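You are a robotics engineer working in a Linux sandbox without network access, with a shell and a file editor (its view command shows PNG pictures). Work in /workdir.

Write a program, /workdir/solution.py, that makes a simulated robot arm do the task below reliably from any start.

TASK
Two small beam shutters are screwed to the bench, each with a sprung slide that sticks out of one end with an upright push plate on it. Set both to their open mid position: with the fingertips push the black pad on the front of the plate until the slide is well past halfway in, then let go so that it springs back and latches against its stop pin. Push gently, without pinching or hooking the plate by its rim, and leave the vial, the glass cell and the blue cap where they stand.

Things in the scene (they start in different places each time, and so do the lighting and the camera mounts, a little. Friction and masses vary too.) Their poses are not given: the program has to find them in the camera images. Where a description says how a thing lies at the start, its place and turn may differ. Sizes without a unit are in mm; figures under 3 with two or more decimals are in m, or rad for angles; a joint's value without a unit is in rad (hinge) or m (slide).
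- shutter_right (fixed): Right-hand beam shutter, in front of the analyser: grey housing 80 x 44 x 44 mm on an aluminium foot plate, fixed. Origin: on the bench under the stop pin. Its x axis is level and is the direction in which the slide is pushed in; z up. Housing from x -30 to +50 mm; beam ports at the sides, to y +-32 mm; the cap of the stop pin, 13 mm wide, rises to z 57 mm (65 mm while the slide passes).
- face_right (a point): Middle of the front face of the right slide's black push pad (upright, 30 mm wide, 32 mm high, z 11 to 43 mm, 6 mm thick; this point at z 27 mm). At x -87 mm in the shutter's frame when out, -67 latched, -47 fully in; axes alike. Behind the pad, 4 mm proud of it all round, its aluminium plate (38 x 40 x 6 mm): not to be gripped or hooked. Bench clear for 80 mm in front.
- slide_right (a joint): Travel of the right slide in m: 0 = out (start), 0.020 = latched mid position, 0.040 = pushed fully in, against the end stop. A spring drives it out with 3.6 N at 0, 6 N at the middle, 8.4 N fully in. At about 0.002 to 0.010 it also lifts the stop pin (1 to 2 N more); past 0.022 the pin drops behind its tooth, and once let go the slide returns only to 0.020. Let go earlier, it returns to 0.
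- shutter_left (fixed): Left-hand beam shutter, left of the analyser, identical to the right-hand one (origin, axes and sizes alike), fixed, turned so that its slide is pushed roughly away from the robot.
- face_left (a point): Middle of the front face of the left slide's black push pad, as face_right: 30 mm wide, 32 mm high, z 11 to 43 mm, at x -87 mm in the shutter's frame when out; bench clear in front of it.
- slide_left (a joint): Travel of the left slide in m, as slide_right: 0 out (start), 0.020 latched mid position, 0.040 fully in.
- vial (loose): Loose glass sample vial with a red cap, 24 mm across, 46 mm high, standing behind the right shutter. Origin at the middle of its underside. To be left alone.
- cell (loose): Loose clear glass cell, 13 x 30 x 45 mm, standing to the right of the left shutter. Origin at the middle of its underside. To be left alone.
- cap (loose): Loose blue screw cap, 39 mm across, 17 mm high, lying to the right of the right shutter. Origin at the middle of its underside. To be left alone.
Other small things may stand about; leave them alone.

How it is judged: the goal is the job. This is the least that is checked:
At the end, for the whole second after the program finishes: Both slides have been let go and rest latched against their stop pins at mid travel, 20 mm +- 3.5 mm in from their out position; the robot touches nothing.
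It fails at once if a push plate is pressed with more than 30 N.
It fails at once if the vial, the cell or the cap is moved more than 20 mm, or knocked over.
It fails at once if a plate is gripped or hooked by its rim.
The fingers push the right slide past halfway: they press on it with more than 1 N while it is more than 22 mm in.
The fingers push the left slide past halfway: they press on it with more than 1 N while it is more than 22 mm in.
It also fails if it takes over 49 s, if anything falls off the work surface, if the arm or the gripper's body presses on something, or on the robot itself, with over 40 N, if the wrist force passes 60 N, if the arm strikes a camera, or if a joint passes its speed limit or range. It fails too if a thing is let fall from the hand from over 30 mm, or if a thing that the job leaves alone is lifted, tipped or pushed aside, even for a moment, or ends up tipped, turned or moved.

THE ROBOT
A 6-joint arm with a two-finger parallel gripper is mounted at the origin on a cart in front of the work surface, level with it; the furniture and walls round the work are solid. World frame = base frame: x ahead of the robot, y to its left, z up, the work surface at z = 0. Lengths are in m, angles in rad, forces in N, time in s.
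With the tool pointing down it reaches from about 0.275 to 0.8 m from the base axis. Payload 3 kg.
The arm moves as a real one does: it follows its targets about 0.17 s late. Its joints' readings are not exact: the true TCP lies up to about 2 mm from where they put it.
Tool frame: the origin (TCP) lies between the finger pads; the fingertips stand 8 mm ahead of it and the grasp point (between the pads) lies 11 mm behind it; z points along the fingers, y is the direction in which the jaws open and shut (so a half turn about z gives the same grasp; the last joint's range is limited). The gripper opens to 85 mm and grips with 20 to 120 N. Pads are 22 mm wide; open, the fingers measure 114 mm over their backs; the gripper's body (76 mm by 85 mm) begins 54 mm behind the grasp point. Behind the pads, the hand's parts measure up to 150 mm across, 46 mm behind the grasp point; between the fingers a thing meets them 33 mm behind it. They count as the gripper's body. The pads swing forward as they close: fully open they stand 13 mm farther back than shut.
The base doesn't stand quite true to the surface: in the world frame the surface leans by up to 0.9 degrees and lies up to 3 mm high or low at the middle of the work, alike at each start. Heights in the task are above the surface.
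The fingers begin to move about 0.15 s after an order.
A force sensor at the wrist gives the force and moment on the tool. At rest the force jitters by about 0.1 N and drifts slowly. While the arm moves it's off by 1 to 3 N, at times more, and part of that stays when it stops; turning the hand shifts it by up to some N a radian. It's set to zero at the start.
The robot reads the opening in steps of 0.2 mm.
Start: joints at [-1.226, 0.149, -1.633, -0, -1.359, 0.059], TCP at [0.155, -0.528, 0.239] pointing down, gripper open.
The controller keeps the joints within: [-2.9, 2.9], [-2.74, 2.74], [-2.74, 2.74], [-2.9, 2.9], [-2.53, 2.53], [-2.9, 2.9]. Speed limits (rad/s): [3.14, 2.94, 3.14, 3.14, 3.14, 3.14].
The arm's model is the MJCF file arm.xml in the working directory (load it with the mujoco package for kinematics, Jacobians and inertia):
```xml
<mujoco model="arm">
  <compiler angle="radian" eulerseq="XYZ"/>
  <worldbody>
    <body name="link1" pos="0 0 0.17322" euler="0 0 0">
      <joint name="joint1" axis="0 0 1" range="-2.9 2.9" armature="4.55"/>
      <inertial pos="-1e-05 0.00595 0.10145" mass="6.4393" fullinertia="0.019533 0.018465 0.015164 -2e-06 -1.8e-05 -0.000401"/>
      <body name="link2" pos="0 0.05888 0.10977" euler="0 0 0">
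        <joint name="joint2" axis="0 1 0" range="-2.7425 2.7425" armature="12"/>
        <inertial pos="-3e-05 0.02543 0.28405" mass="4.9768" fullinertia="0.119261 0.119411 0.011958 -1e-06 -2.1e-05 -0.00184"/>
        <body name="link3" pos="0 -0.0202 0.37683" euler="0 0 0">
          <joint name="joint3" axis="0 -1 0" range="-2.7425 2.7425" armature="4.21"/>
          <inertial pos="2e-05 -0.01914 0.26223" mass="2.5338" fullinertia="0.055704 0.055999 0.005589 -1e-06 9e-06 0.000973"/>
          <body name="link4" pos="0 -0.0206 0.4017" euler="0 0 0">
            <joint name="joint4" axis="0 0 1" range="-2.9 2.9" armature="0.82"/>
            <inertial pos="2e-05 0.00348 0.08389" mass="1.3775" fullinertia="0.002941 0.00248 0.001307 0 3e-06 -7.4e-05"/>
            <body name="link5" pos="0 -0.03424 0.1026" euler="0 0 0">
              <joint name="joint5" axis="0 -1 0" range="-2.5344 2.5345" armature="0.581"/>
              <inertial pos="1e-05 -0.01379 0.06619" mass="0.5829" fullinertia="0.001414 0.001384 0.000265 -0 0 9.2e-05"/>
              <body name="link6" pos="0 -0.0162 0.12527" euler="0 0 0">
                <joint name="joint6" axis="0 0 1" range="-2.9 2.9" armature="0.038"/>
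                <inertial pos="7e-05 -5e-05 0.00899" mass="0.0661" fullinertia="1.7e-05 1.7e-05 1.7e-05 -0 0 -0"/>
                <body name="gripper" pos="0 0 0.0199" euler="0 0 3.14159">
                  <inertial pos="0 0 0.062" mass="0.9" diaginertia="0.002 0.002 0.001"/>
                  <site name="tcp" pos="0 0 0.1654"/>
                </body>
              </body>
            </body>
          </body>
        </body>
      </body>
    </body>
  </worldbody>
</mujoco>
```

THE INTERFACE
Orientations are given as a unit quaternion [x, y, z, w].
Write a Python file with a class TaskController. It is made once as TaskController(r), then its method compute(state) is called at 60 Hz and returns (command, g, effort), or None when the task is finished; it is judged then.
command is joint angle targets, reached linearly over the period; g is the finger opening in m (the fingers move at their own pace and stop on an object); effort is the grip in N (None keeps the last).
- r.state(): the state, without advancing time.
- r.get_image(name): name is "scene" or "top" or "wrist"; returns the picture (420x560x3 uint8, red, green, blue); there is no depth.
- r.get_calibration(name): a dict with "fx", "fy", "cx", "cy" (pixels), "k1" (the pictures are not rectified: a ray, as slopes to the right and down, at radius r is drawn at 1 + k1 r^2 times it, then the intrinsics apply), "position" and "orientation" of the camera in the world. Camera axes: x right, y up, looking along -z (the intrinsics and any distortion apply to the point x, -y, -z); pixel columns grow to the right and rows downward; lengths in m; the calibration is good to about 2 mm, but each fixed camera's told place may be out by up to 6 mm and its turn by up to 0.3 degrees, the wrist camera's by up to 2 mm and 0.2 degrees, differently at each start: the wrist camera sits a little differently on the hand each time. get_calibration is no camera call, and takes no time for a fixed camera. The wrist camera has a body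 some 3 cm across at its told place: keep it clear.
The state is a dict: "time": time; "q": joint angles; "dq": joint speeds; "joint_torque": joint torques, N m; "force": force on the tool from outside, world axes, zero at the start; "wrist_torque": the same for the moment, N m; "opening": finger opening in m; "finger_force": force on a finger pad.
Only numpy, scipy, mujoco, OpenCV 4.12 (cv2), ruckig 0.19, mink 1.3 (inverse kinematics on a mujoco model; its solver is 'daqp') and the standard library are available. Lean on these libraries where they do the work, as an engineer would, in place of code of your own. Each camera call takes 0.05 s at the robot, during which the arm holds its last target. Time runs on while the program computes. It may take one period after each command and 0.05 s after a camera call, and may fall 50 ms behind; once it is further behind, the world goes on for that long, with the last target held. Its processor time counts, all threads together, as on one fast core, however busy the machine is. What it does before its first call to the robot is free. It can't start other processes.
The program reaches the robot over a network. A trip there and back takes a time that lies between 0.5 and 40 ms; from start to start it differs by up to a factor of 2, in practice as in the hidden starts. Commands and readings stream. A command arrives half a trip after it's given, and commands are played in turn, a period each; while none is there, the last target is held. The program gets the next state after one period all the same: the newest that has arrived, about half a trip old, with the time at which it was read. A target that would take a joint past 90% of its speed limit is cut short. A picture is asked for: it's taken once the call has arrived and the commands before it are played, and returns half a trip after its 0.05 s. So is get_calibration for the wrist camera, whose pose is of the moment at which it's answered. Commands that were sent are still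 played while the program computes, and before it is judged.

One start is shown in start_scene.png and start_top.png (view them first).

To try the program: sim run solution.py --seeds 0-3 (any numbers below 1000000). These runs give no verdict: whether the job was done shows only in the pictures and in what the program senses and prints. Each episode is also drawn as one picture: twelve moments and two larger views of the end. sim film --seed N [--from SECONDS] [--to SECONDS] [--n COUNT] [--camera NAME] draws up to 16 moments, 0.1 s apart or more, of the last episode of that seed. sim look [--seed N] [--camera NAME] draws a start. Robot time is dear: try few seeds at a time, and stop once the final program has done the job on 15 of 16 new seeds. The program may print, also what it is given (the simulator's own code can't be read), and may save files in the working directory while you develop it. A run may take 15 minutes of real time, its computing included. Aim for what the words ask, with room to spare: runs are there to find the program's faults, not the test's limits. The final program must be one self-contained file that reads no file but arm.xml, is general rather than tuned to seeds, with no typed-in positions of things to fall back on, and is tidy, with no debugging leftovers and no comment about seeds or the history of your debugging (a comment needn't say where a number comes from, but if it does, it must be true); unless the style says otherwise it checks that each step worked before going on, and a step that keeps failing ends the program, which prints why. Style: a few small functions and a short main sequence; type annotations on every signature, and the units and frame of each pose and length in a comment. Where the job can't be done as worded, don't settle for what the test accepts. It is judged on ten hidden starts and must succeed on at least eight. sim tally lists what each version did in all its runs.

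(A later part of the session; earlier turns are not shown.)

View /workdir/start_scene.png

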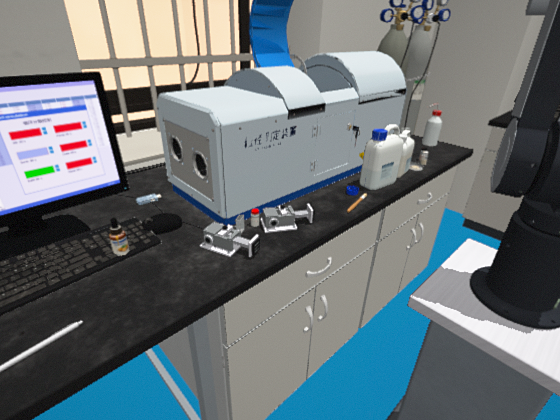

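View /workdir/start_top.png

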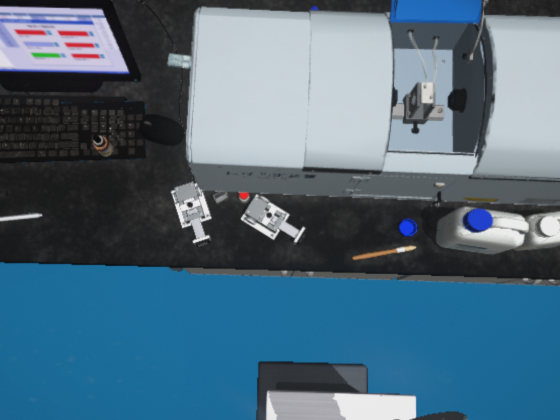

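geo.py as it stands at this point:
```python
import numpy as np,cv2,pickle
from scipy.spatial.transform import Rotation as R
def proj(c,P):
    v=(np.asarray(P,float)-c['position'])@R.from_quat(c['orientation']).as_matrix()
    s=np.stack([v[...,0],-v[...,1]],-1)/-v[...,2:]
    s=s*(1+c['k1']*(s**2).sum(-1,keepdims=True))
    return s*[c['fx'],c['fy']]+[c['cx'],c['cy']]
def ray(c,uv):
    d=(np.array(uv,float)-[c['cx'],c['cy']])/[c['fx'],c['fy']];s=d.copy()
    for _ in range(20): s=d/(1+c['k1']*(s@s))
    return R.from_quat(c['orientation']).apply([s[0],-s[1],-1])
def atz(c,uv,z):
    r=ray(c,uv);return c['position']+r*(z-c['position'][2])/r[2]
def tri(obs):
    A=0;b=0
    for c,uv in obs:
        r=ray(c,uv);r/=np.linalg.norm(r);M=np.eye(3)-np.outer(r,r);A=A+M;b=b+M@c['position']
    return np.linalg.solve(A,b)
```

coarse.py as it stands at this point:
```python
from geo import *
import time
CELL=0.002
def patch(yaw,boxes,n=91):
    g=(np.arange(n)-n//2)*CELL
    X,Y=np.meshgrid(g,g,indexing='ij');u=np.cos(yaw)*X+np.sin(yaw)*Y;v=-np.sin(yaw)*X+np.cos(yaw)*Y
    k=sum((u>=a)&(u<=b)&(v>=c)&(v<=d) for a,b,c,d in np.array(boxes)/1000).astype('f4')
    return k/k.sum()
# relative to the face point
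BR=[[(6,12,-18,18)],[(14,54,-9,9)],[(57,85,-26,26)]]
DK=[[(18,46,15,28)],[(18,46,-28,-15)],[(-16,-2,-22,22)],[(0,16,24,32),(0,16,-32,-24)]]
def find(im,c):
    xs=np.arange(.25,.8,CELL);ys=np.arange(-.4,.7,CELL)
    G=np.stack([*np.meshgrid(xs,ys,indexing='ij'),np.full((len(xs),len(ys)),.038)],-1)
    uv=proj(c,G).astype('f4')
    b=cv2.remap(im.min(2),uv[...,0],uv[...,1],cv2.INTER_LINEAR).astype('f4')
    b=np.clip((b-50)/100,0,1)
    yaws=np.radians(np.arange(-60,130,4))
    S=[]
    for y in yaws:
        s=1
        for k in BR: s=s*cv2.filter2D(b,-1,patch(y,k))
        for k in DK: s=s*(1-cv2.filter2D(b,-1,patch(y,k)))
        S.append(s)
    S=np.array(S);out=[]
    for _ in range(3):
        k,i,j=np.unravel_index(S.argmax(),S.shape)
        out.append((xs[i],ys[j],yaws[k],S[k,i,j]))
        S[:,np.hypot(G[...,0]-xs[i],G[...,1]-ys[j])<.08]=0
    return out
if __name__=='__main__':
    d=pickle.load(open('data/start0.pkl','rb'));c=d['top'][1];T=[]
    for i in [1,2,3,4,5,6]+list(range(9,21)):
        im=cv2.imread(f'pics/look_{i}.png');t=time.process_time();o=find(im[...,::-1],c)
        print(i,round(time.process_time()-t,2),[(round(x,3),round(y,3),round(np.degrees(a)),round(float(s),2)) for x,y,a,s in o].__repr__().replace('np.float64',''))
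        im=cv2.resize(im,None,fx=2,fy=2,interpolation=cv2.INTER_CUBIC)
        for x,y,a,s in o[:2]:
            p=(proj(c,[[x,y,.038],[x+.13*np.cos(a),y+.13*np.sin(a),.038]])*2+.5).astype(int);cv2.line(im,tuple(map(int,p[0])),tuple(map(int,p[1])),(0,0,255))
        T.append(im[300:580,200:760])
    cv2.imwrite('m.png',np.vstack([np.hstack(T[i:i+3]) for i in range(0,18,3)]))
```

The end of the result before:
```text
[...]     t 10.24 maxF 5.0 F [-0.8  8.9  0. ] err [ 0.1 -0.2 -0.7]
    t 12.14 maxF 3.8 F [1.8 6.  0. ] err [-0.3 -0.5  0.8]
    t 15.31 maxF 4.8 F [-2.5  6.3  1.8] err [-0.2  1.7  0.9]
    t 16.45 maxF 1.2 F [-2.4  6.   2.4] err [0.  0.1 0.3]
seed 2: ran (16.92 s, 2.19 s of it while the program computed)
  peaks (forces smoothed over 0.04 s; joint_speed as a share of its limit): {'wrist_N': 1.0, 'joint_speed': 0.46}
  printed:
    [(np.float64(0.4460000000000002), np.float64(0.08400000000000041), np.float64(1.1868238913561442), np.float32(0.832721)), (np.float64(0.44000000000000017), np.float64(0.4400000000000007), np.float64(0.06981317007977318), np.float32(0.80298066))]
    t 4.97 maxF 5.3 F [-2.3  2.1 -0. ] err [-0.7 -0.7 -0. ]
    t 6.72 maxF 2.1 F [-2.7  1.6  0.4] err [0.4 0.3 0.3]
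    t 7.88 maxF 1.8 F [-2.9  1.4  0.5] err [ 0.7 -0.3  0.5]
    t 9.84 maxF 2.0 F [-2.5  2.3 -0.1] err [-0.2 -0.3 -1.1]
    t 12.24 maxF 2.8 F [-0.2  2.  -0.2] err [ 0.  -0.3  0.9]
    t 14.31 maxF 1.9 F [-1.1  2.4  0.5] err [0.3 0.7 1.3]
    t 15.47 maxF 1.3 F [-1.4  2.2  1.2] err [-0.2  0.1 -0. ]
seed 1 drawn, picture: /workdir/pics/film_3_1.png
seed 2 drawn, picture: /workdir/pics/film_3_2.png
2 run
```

```bash
cd /workdir; python -c "
from geo import *
T=[]
for n in (0,1):
  d=pickle.load(open(f'data/views{n}.pkl','rb'))
  T+=[v[0][...,::-1] for v in d['views']]
cv2.imwrite('m.png',np.vstack([np.hstack(T[i:i+2]) for i in (0,2,4,6)]))
cv2.imwrite('m2.png',np.hstack([cv2.resize(T[i][30:300,160:380],None,fx=4,fy=4,interpolation=cv2.INTER_CUBIC) for i in (5,7)]))
"
```

View /workdir/m.png

View /workdir/m2.png

View /workdir/pics/film_3_1.png

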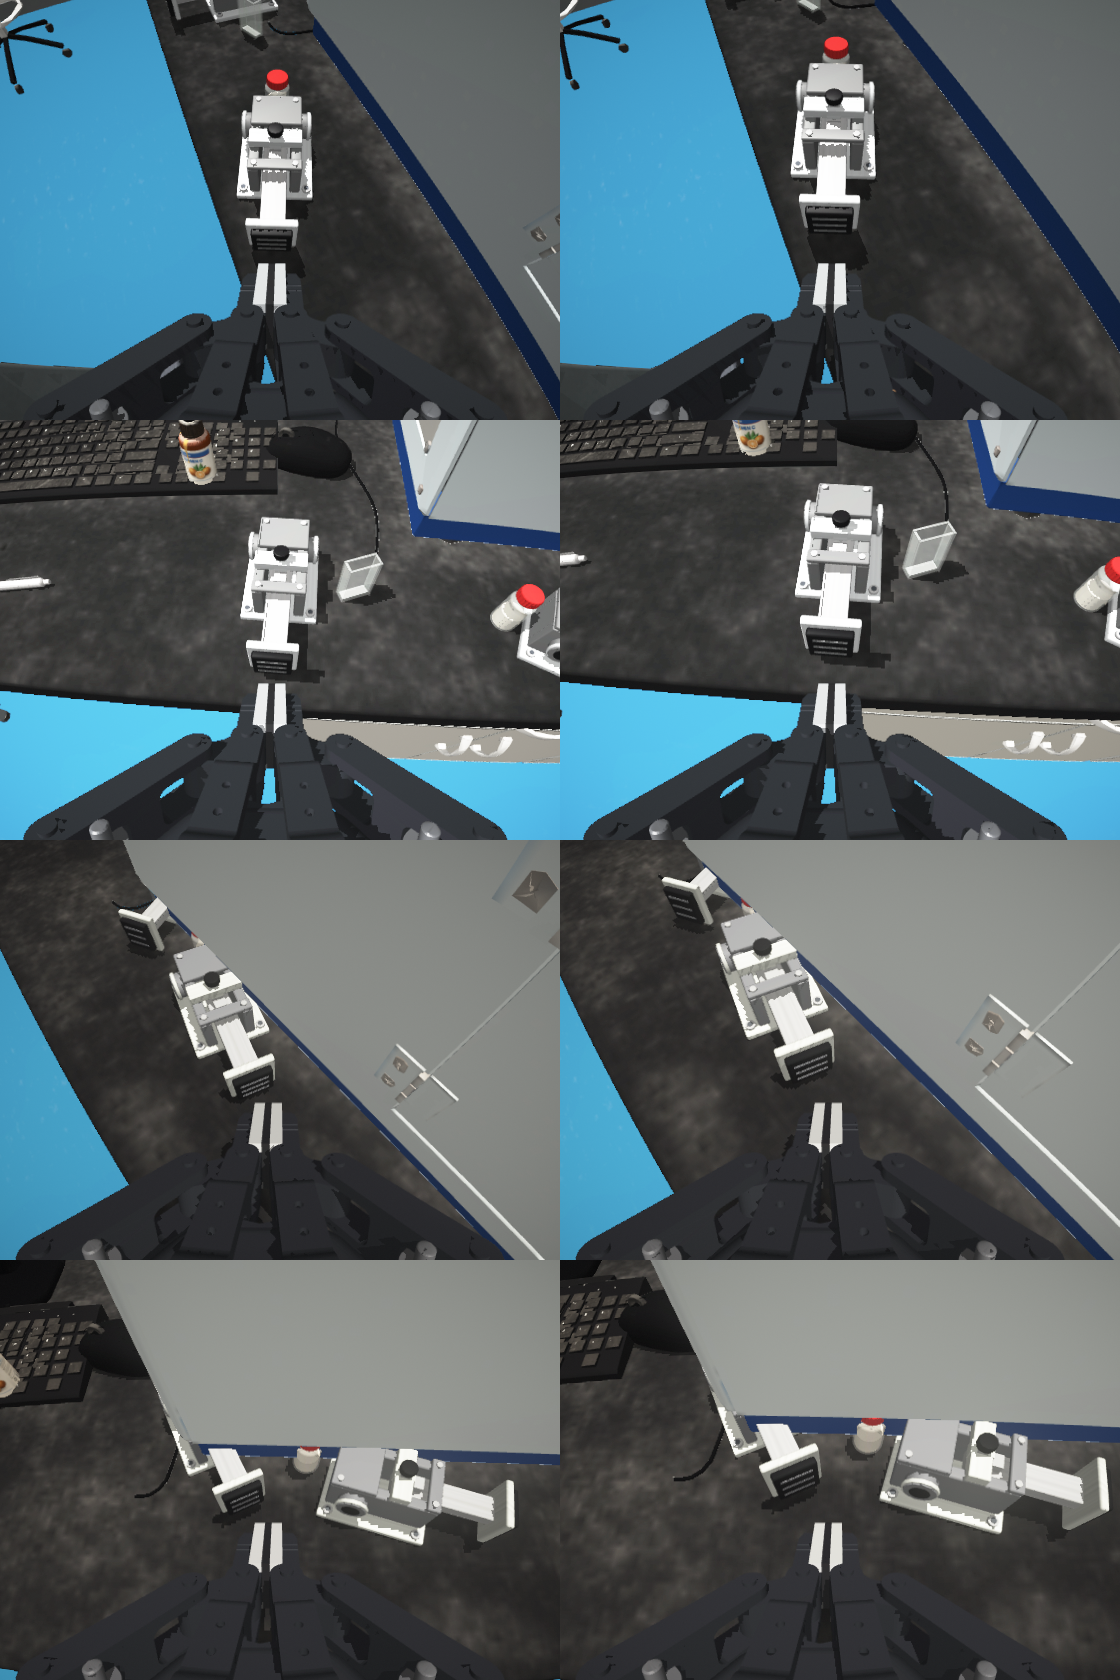

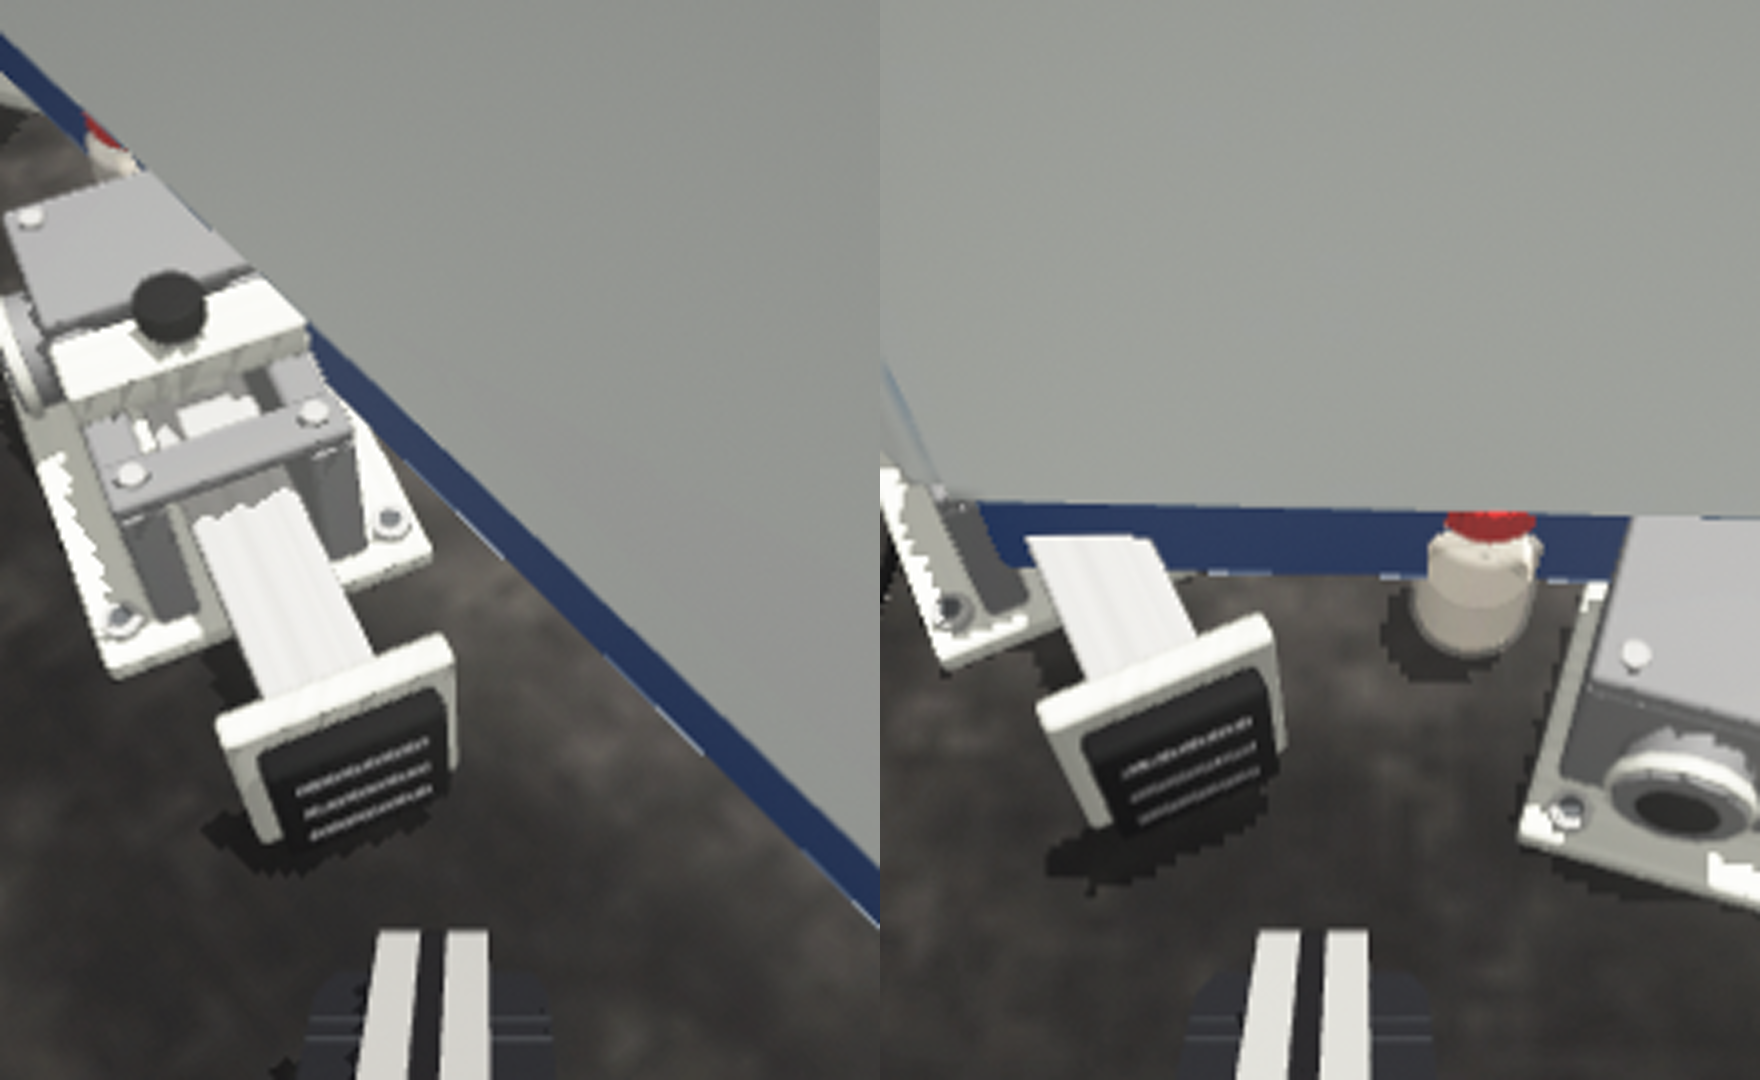

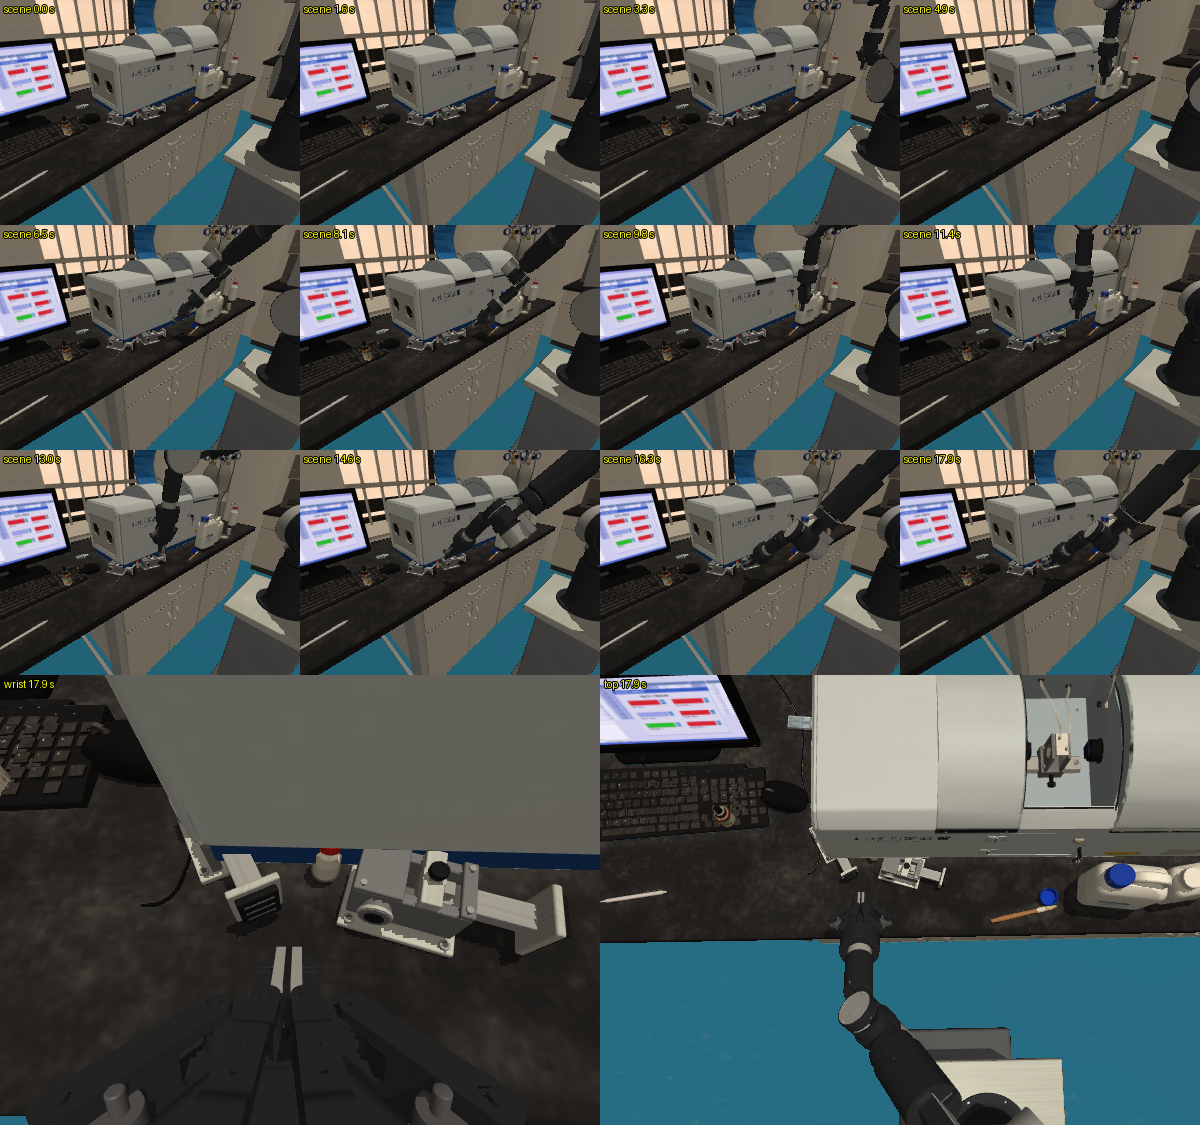

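```bash
cd /workdir; cat > fine.py <<'E'
from geo import *
import itertools,time
from scipy.ndimage import map_coordinates
from scipy.optimize import minimize
# name: lo, hi, bright, slides
def parts(bar=(10,20,34),foot=(-36,56,30,4)):
  return [((foot[0],-foot[2],0),(foot[1],foot[2],foot[3]),1,0),((-30,-22,4),(50,22,44),1,0),((-75,-bar[0],bar[1]),(-30,bar[0],bar[2]),1,1),((-81,-19,7),(-75,19,47),1,1),((-87,-15,11),(-81,15,43),0,1)]
def world(P,pose):
    return R.from_euler('z',pose[3]).apply(P)+pose[:3]
def outline(c,pose,travel,PARTS):
    mask=np.zeros((420,560),'u1');pts=[];nor=[]
    for lo,hi,br,sl in PARTS:
        C=(np.array(list(itertools.product(*zip(lo,hi))))+[87,0,-27])/1000+[travel*sl,0,0]
        uv=proj(c,world(C,pose));h=cv2.convexHull(uv.astype('f4'),returnPoints=False)[:,0]
        cv2.fillConvexPoly(mask,np.round(uv[h]).astype('i4'),br)
        for a,b in zip(h,np.roll(h,-1)):
            t=uv[b]-uv[a];L=np.linalg.norm(t);n=np.array([t[1],-t[0]])/L
            k=max(int(L/2),1)
            for s in (np.arange(k)+.5)/k: pts.append(C[a]+s*(C[b]-C[a]));nor.append(n if br else -n)
    pts=np.array(pts);nor=np.array(nor);uv=proj(c,world(pts,pose))
    k=(samp(mask,uv-1.7*nor,0)>0)&(samp(mask,uv+1.7*nor,0)==0)
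    return pts[k],nor[k]
def samp(im,uv,o=1): return map_coordinates(im,[uv[...,1],uv[...,0]],order=o)
def light(im,s): return cv2.GaussianBlur(np.clip((im.min(2).astype('f4')-40)/110,0,1),(0,0),s)
def score(L,uv,n,d=1.): return (samp(L,uv-d*n)-samp(L,uv+d*n)).mean(-1)
def fit(im,c,pose,PARTS):
    L=light(im,1.5);best=(-9,None)
    g=np.arange(-.021,.0211,.0015);sh=np.array([(a,b,0) for a in g for b in g])
    for dy in np.radians(np.arange(-9,10,3)):
        p=pose+[0,0,0,dy];P,n=outline(c,p,0,PARTS)
        s=score(L,proj(c,world(P,p)+sh[:,None]),n,2)
        if s.max()>best[0]: best=(s.max(),p+np.r_[sh[s.argmax()],0])
    p=best[1]
    for sg in (1.5,.7):
        L=light(im,sg);P,n=outline(c,p,0,PARTS)
        r=minimize(lambda x:-score(L,proj(c,world(P,x)),n),p,method='Nelder-Mead',options=dict(initial_simplex=p+np.vstack([np.zeros(4),np.diag([.001,.001,.002,.02])]),xatol=5e-5,fatol=1e-4));p=r.x
    return p,-r.fun
def draw(im,c,p,PARTS,tr=0):
    o=cv2.resize(im[...,::-1],None,fx=4,fy=4,interpolation=cv2.INTER_CUBIC)
    P,n=outline(c,p,tr,PARTS)
    for u in proj(c,world(P,p)): cv2.circle(o,tuple(int(v) for v in np.round((u+.5)*4-.5)),1,(0,0,255),-1)
    return o
if __name__=='__main__':
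    T=[];PA=parts()
    for n in (0,1):
        d=pickle.load(open(f'data/views{n}.pkl','rb'))
        for i,(im,c,st,(x,y,a)) in enumerate(d['views']):
            t=time.process_time();p,s=fit(im,c,np.array([x,y,.027,a]),PA);print(n,i,(p[:3]*1000).round(1),np.degrees(p[3]).round(1),round(s,2),round(time.process_time()-t,2))
            if i%2: T.append(draw(im,c,p,PA)[200:1050,600:1400])
    cv2.imwrite('m.png',np.vstack([np.hstack(T[:2]),np.hstack(T[2:])]))
E
python fine.py
```

View /workdir/m.png

```text
0 0 [442.2  76.6  33.4] 65.4 0.29 0.28
0 1 [442.2  73.8  36.3] 66.3 0.25 0.3
0 2 [433.7 441.7  22.8] -2.8 0.28 0.27
0 3 [434.2 441.1  22.3] 2.1 0.31 0.3
1 0 [528.3  72.6  23.2] 75.4 0.23 0.28
1 1 [528.2  72.9  23. ] 75.4 0.25 0.29
1 2 [537.1 275.9  24.8] 28.7 0.2 0.27
1 3 [537.2 276.5  23.3] 28.9 0.2 0.34
```

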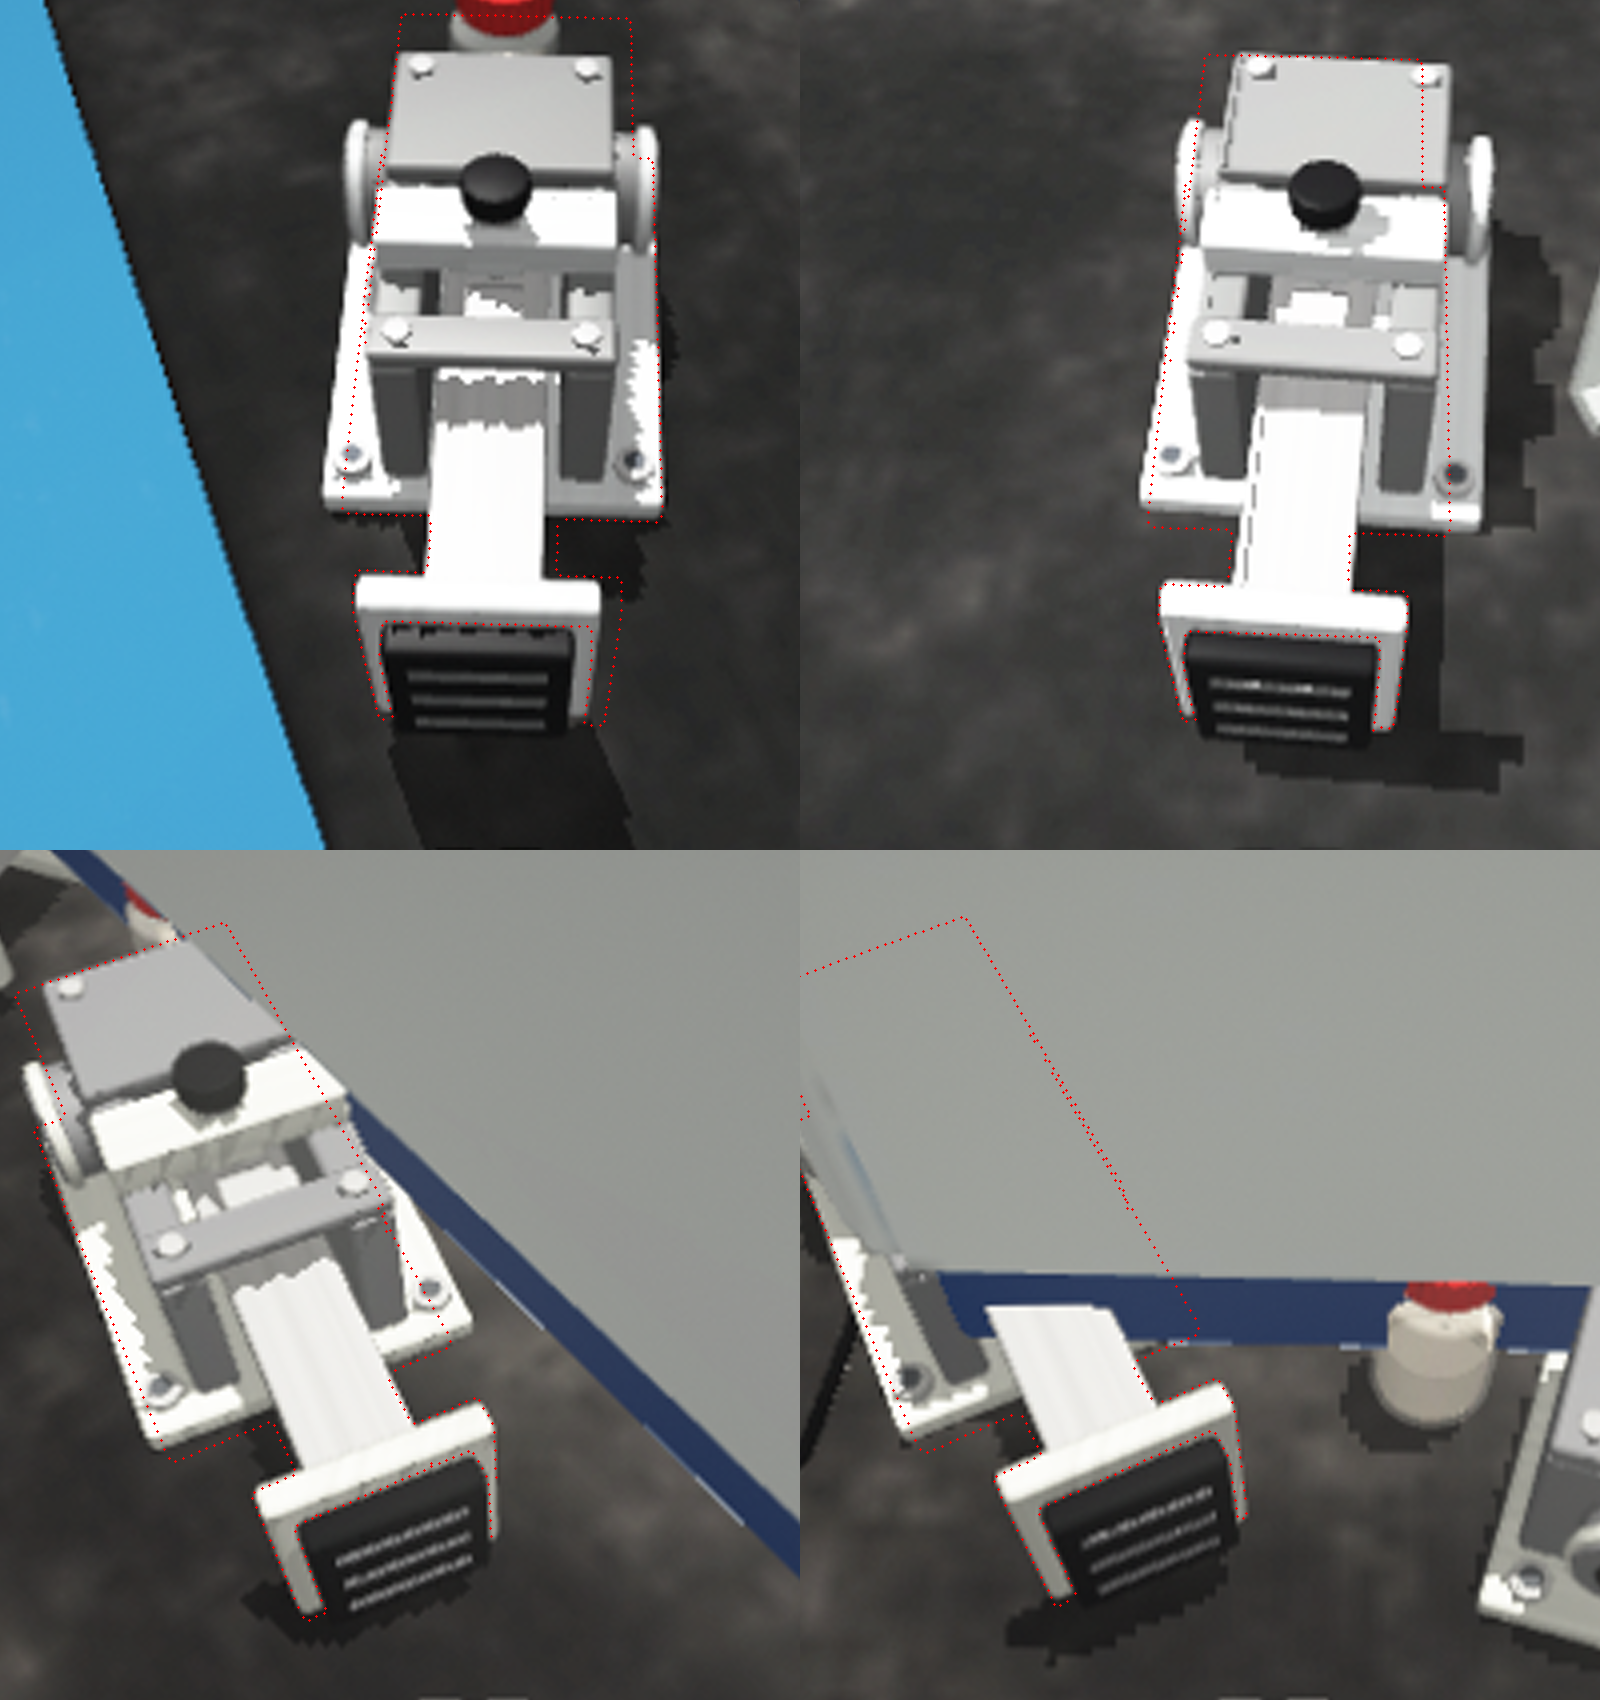

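```bash
cd /workdir; cat > dims.py <<'E'
from fine import *
D=[pickle.load(open(f'data/views{n}.pkl','rb'))['views'] for n in (0,1)]
V=[D[0][:2],D[0][2:],D[1][:2],D[1][2:]+[]]
dim=np.array([10,22,34,-34,54,34,4.])
PA=lambda d:parts(d[:3],d[3:])
poses=[fit(v[1][0],v[1][1],np.array([*v[1][3][:2],.027,v[1][3][2]]),PA(dim))[0] for v in V]
V[2]=V[2]+D[1][2:]
Ls=[[light(w[0],.8) for w in v] for v in V]
def sc(k,p,d):
    t=0
    for w,L in zip(V[k],Ls[k]):
        P,n=outline(w[1],p,0,PA(d));t+=score(L,proj(w[1],world(P,p)),n)
    return t
for it in range(3):
    for k in range(4):
        E=[outline(w[1],poses[k],0,PA(dim)) for w in V[k]]
        r=minimize(lambda x:-sum(score(L,proj(w[1],world(P,x)),n) for w,L,(P,n) in zip(V[k],Ls[k],E)),poses[k],method='Nelder-Mead',options=dict(initial_simplex=poses[k]+np.vstack([np.zeros(4),np.diag([.001,.001,.002,.02])]),xatol=5e-5,fatol=1e-4));poses[k]=r.x
    for j in range(7):
        g=dim[j]+np.arange(-2,2.1,.5);s=[sum(sc(k,poses[k],np.where(np.arange(7)==j,v,dim)) for k in range(4)) for v in g];dim[j]=g[np.argmax(s)]
    print(dim,max(s));print(np.round(np.array(poses)*[1000,1000,1000,57.3],1))
T=[draw(V[k][1][0],V[k][1][1],poses[k],PA(dim))[200:1050,600:1400] for k in range(3)]+[draw(V[2][3][0],V[2][3][1],poses[2],PA(dim))[400:1250,1240:2040]]
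cv2.imwrite('m.png',np.vstack([np.hstack(T[:2]),np.hstack(T[2:])]))
E
python dims.py
```

View /workdir/m.png

```text
[ 10.   23.5  33.  -33.5  55.5  34.    6. ] 3.8948529
[[443.4  81.3  22.3  66.6]
 [433.8 441.4  22.9  -0.6]
 [528.7  74.1  21.6  73.2]
 [537.2 276.6  23.7  26.7]]
[ 10.   23.5  33.  -33.5  56.   34.    7.5] 3.9343824
[[443.4  81.4  22.   66.6]
 [433.9 441.4  22.6  -0.6]
 [528.6  73.9  21.6  73.2]
 [537.4 276.6  23.2  26.7]]
[ 10.   24.   33.  -33.   56.   34.    7.5] 3.9430923
[[443.5  81.6  21.6  66.6]
 [434.1 441.4  22.3  -0.6]
 [528.5  73.7  21.8  73.2]
 [537.5 276.7  23.1  26.6]]
```

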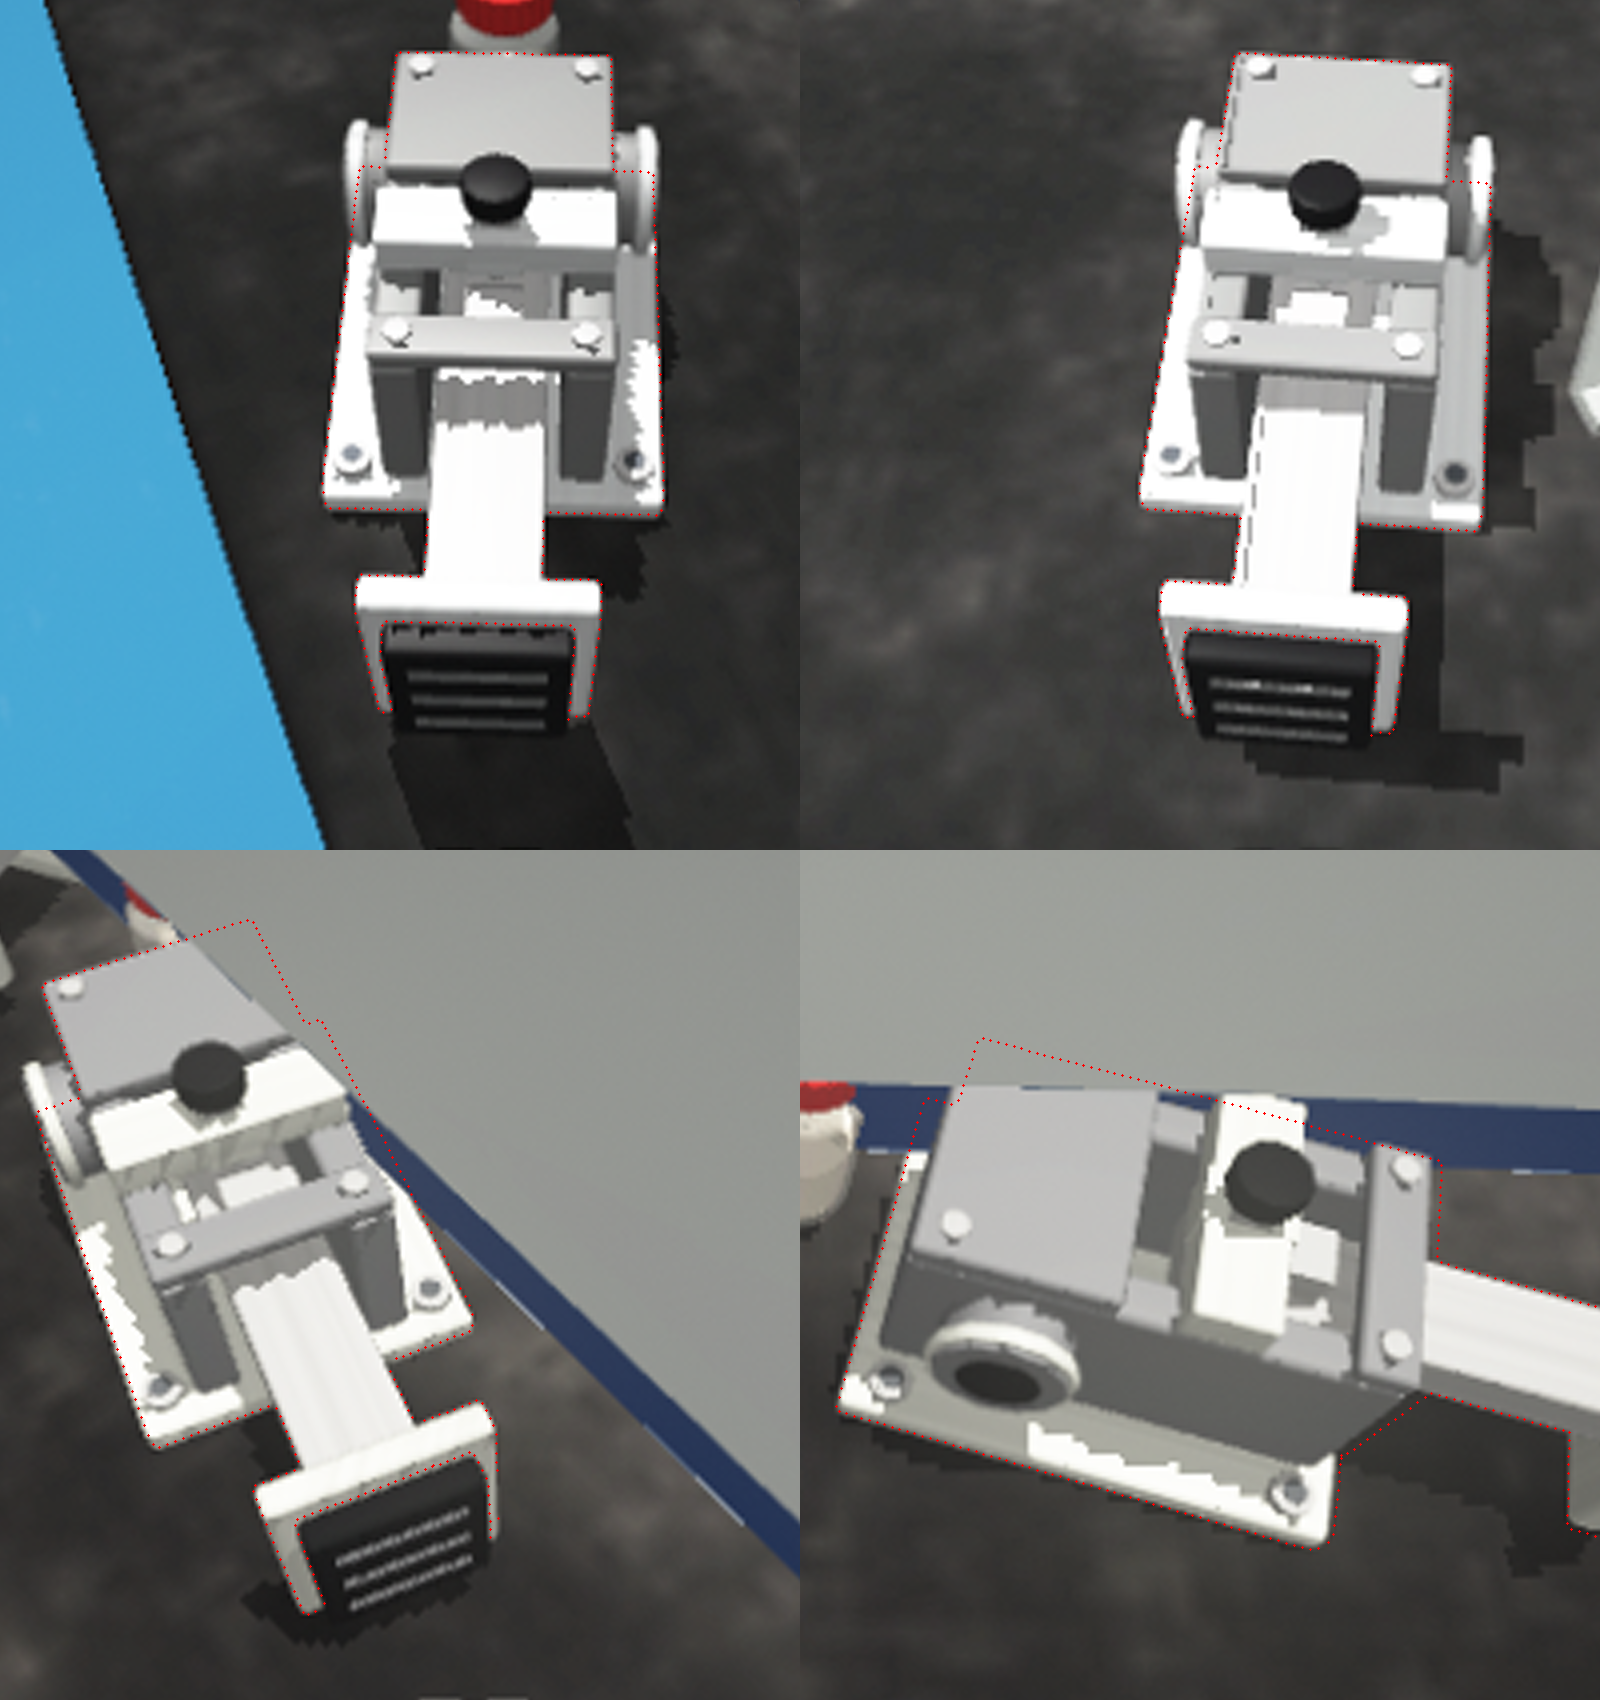

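```bash
cd /workdir; for s in $(seq 100 159); do sim look --seed $s --camera top; done | tail -1; ls pics | grep look | sort -t_ -k2 -n | sed -n '20,23p'
cat > coarse2.py <<'E'
import coarse,glob,re
from coarse import *
BR=[[(6,12,-18,18)],[(14,44,-9,9)]]
HO=[(57,85,-26,26)]
DK=[[(16,34,15,27)],[(16,34,-27,-15)],[(-16,-2,-22,22)],[(-2,14,25,33),(-2,14,-33,-25)]]
def find(im,c):
    xs=np.arange(.28,.7,CELL);ys=np.arange(-.25,.65,CELL)
    G=np.stack([*np.meshgrid(xs,ys,indexing='ij'),np.full((len(xs),len(ys)),.036)],-1)
    uv=proj(c,G).astype('f4')
    g=cv2.remap(im.min(2),uv[...,0],uv[...,1],cv2.INTER_LINEAR).astype('f4')
    b=np.clip((g-55)/100,0,1);m=np.clip((g-45)/40,0,1)
    yaws=np.radians(np.arange(-45,121,5))
    S=[]
    for y in yaws:
        s=cv2.filter2D(m,-1,patch(y,HO))
        for k in BR: s=s*cv2.filter2D(b,-1,patch(y,k))
        for k in DK: s=s*(1-cv2.filter2D(b,-1,patch(y,k)))
        S.append(s)
    S=np.array(S);out=[]
    for _ in range(3):
        k,i,j=np.unravel_index(S.argmax(),S.shape)
        out.append((xs[i],ys[j],yaws[k],S[k,i,j]))
        S[:,np.hypot(G[...,0]-xs[i],G[...,1]-ys[j])<.08]=0
    return out
d=pickle.load(open('data/start0.pkl','rb'));c=d['top'][1];T=[];res=[]
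for i in [1,2,3,4,5,6]+list(range(9,81)):
    im=cv2.imread(f'pics/look_{i}.png');t=time.process_time();o=find(im[...,::-1],c);t=time.process_time()-t
    a=sorted(o[:2],key=lambda v:v[1]);res.append([i,*a[0],*a[1],o[2][3],np.median(im[215:250,20:120].min(2))])
    im=cv2.resize(im,None,fx=1.5,fy=1.5,interpolation=cv2.INTER_CUBIC)
    for x,y,a,s in o[:2]:
        p=(proj(c,[[x,y,.038],[x+.13*np.cos(a),y+.13*np.sin(a),.038]])*1.5+.5).astype(int);cv2.line(im,tuple(map(int,p[0])),tuple(map(int,p[1])),(0,0,255))
    cv2.putText(im,str(i),(170,245),0,.6,(0,255,0));T.append(im[225:425,160:600])
res=np.array(res);np.set_printoptions(precision=3,suppress=True,linewidth=150)
print(t,'\n',res.min(0),'\n',res.max(0));k=np.argsort(np.minimum(res[:,4],res[:,8]))[:10];print(res[k])
k=list(k)+list(np.argsort(-res[:,1])[:6])+list(np.argsort(res[:,2])[:4])
cv2.imwrite('m.png',np.vstack([np.hstack([T[j] for j in k[i:i+4]]) for i in range(0,20,4)]))
E
python coarse2.py
```

View /workdir/m.png

```text
picture: /workdir/pics/look_80.png
look_20.png
look_21.png
look_22.png
look_23.png
1.247426020000006 
 [ 1.     0.39  -0.008  0.96   0.43   0.36   0.13  -0.611  0.126  0.081 25.   ] 
 [80.     0.524  0.244  1.658  0.992  0.534  0.502  0.698  0.997  0.361 42.   ]
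[[60.     0.456  0.004  0.96   0.968  0.488  0.13  -0.611  0.126  0.12  31.   ]
 [22.     0.414  0.     0.96   0.921  0.53   0.274  0.087  0.147  0.129 35.   ]
 [72.     0.448  0.     1.047  0.43   0.53   0.276  0.175  0.812  0.123 30.   ]
 [53.     0.436  0.108  1.222  0.478  0.504  0.344  0.262  0.936  0.119 28.   ]
 [38.     0.416  0.088  1.222  0.934  0.412  0.404  0.087  0.624  0.244 31.   ]
 [32.     0.458  0.088  1.309  0.935  0.432  0.364  0.087  0.739  0.361 27.   ]
 [61.     0.458  0.046  1.134  0.856  0.464  0.408  0.087  0.758  0.158 26.   ]
 [27.     0.434  0.106  1.222  0.934  0.464  0.44   0.     0.801  0.233 28.   ]
 [13.     0.4    0.066  1.047  0.915  0.4    0.41  -0.087  0.829  0.162 30.   ]
 [64.     0.442  0.124  1.396  0.93   0.416  0.408  0.087  0.837  0.146 30.   ]]
```

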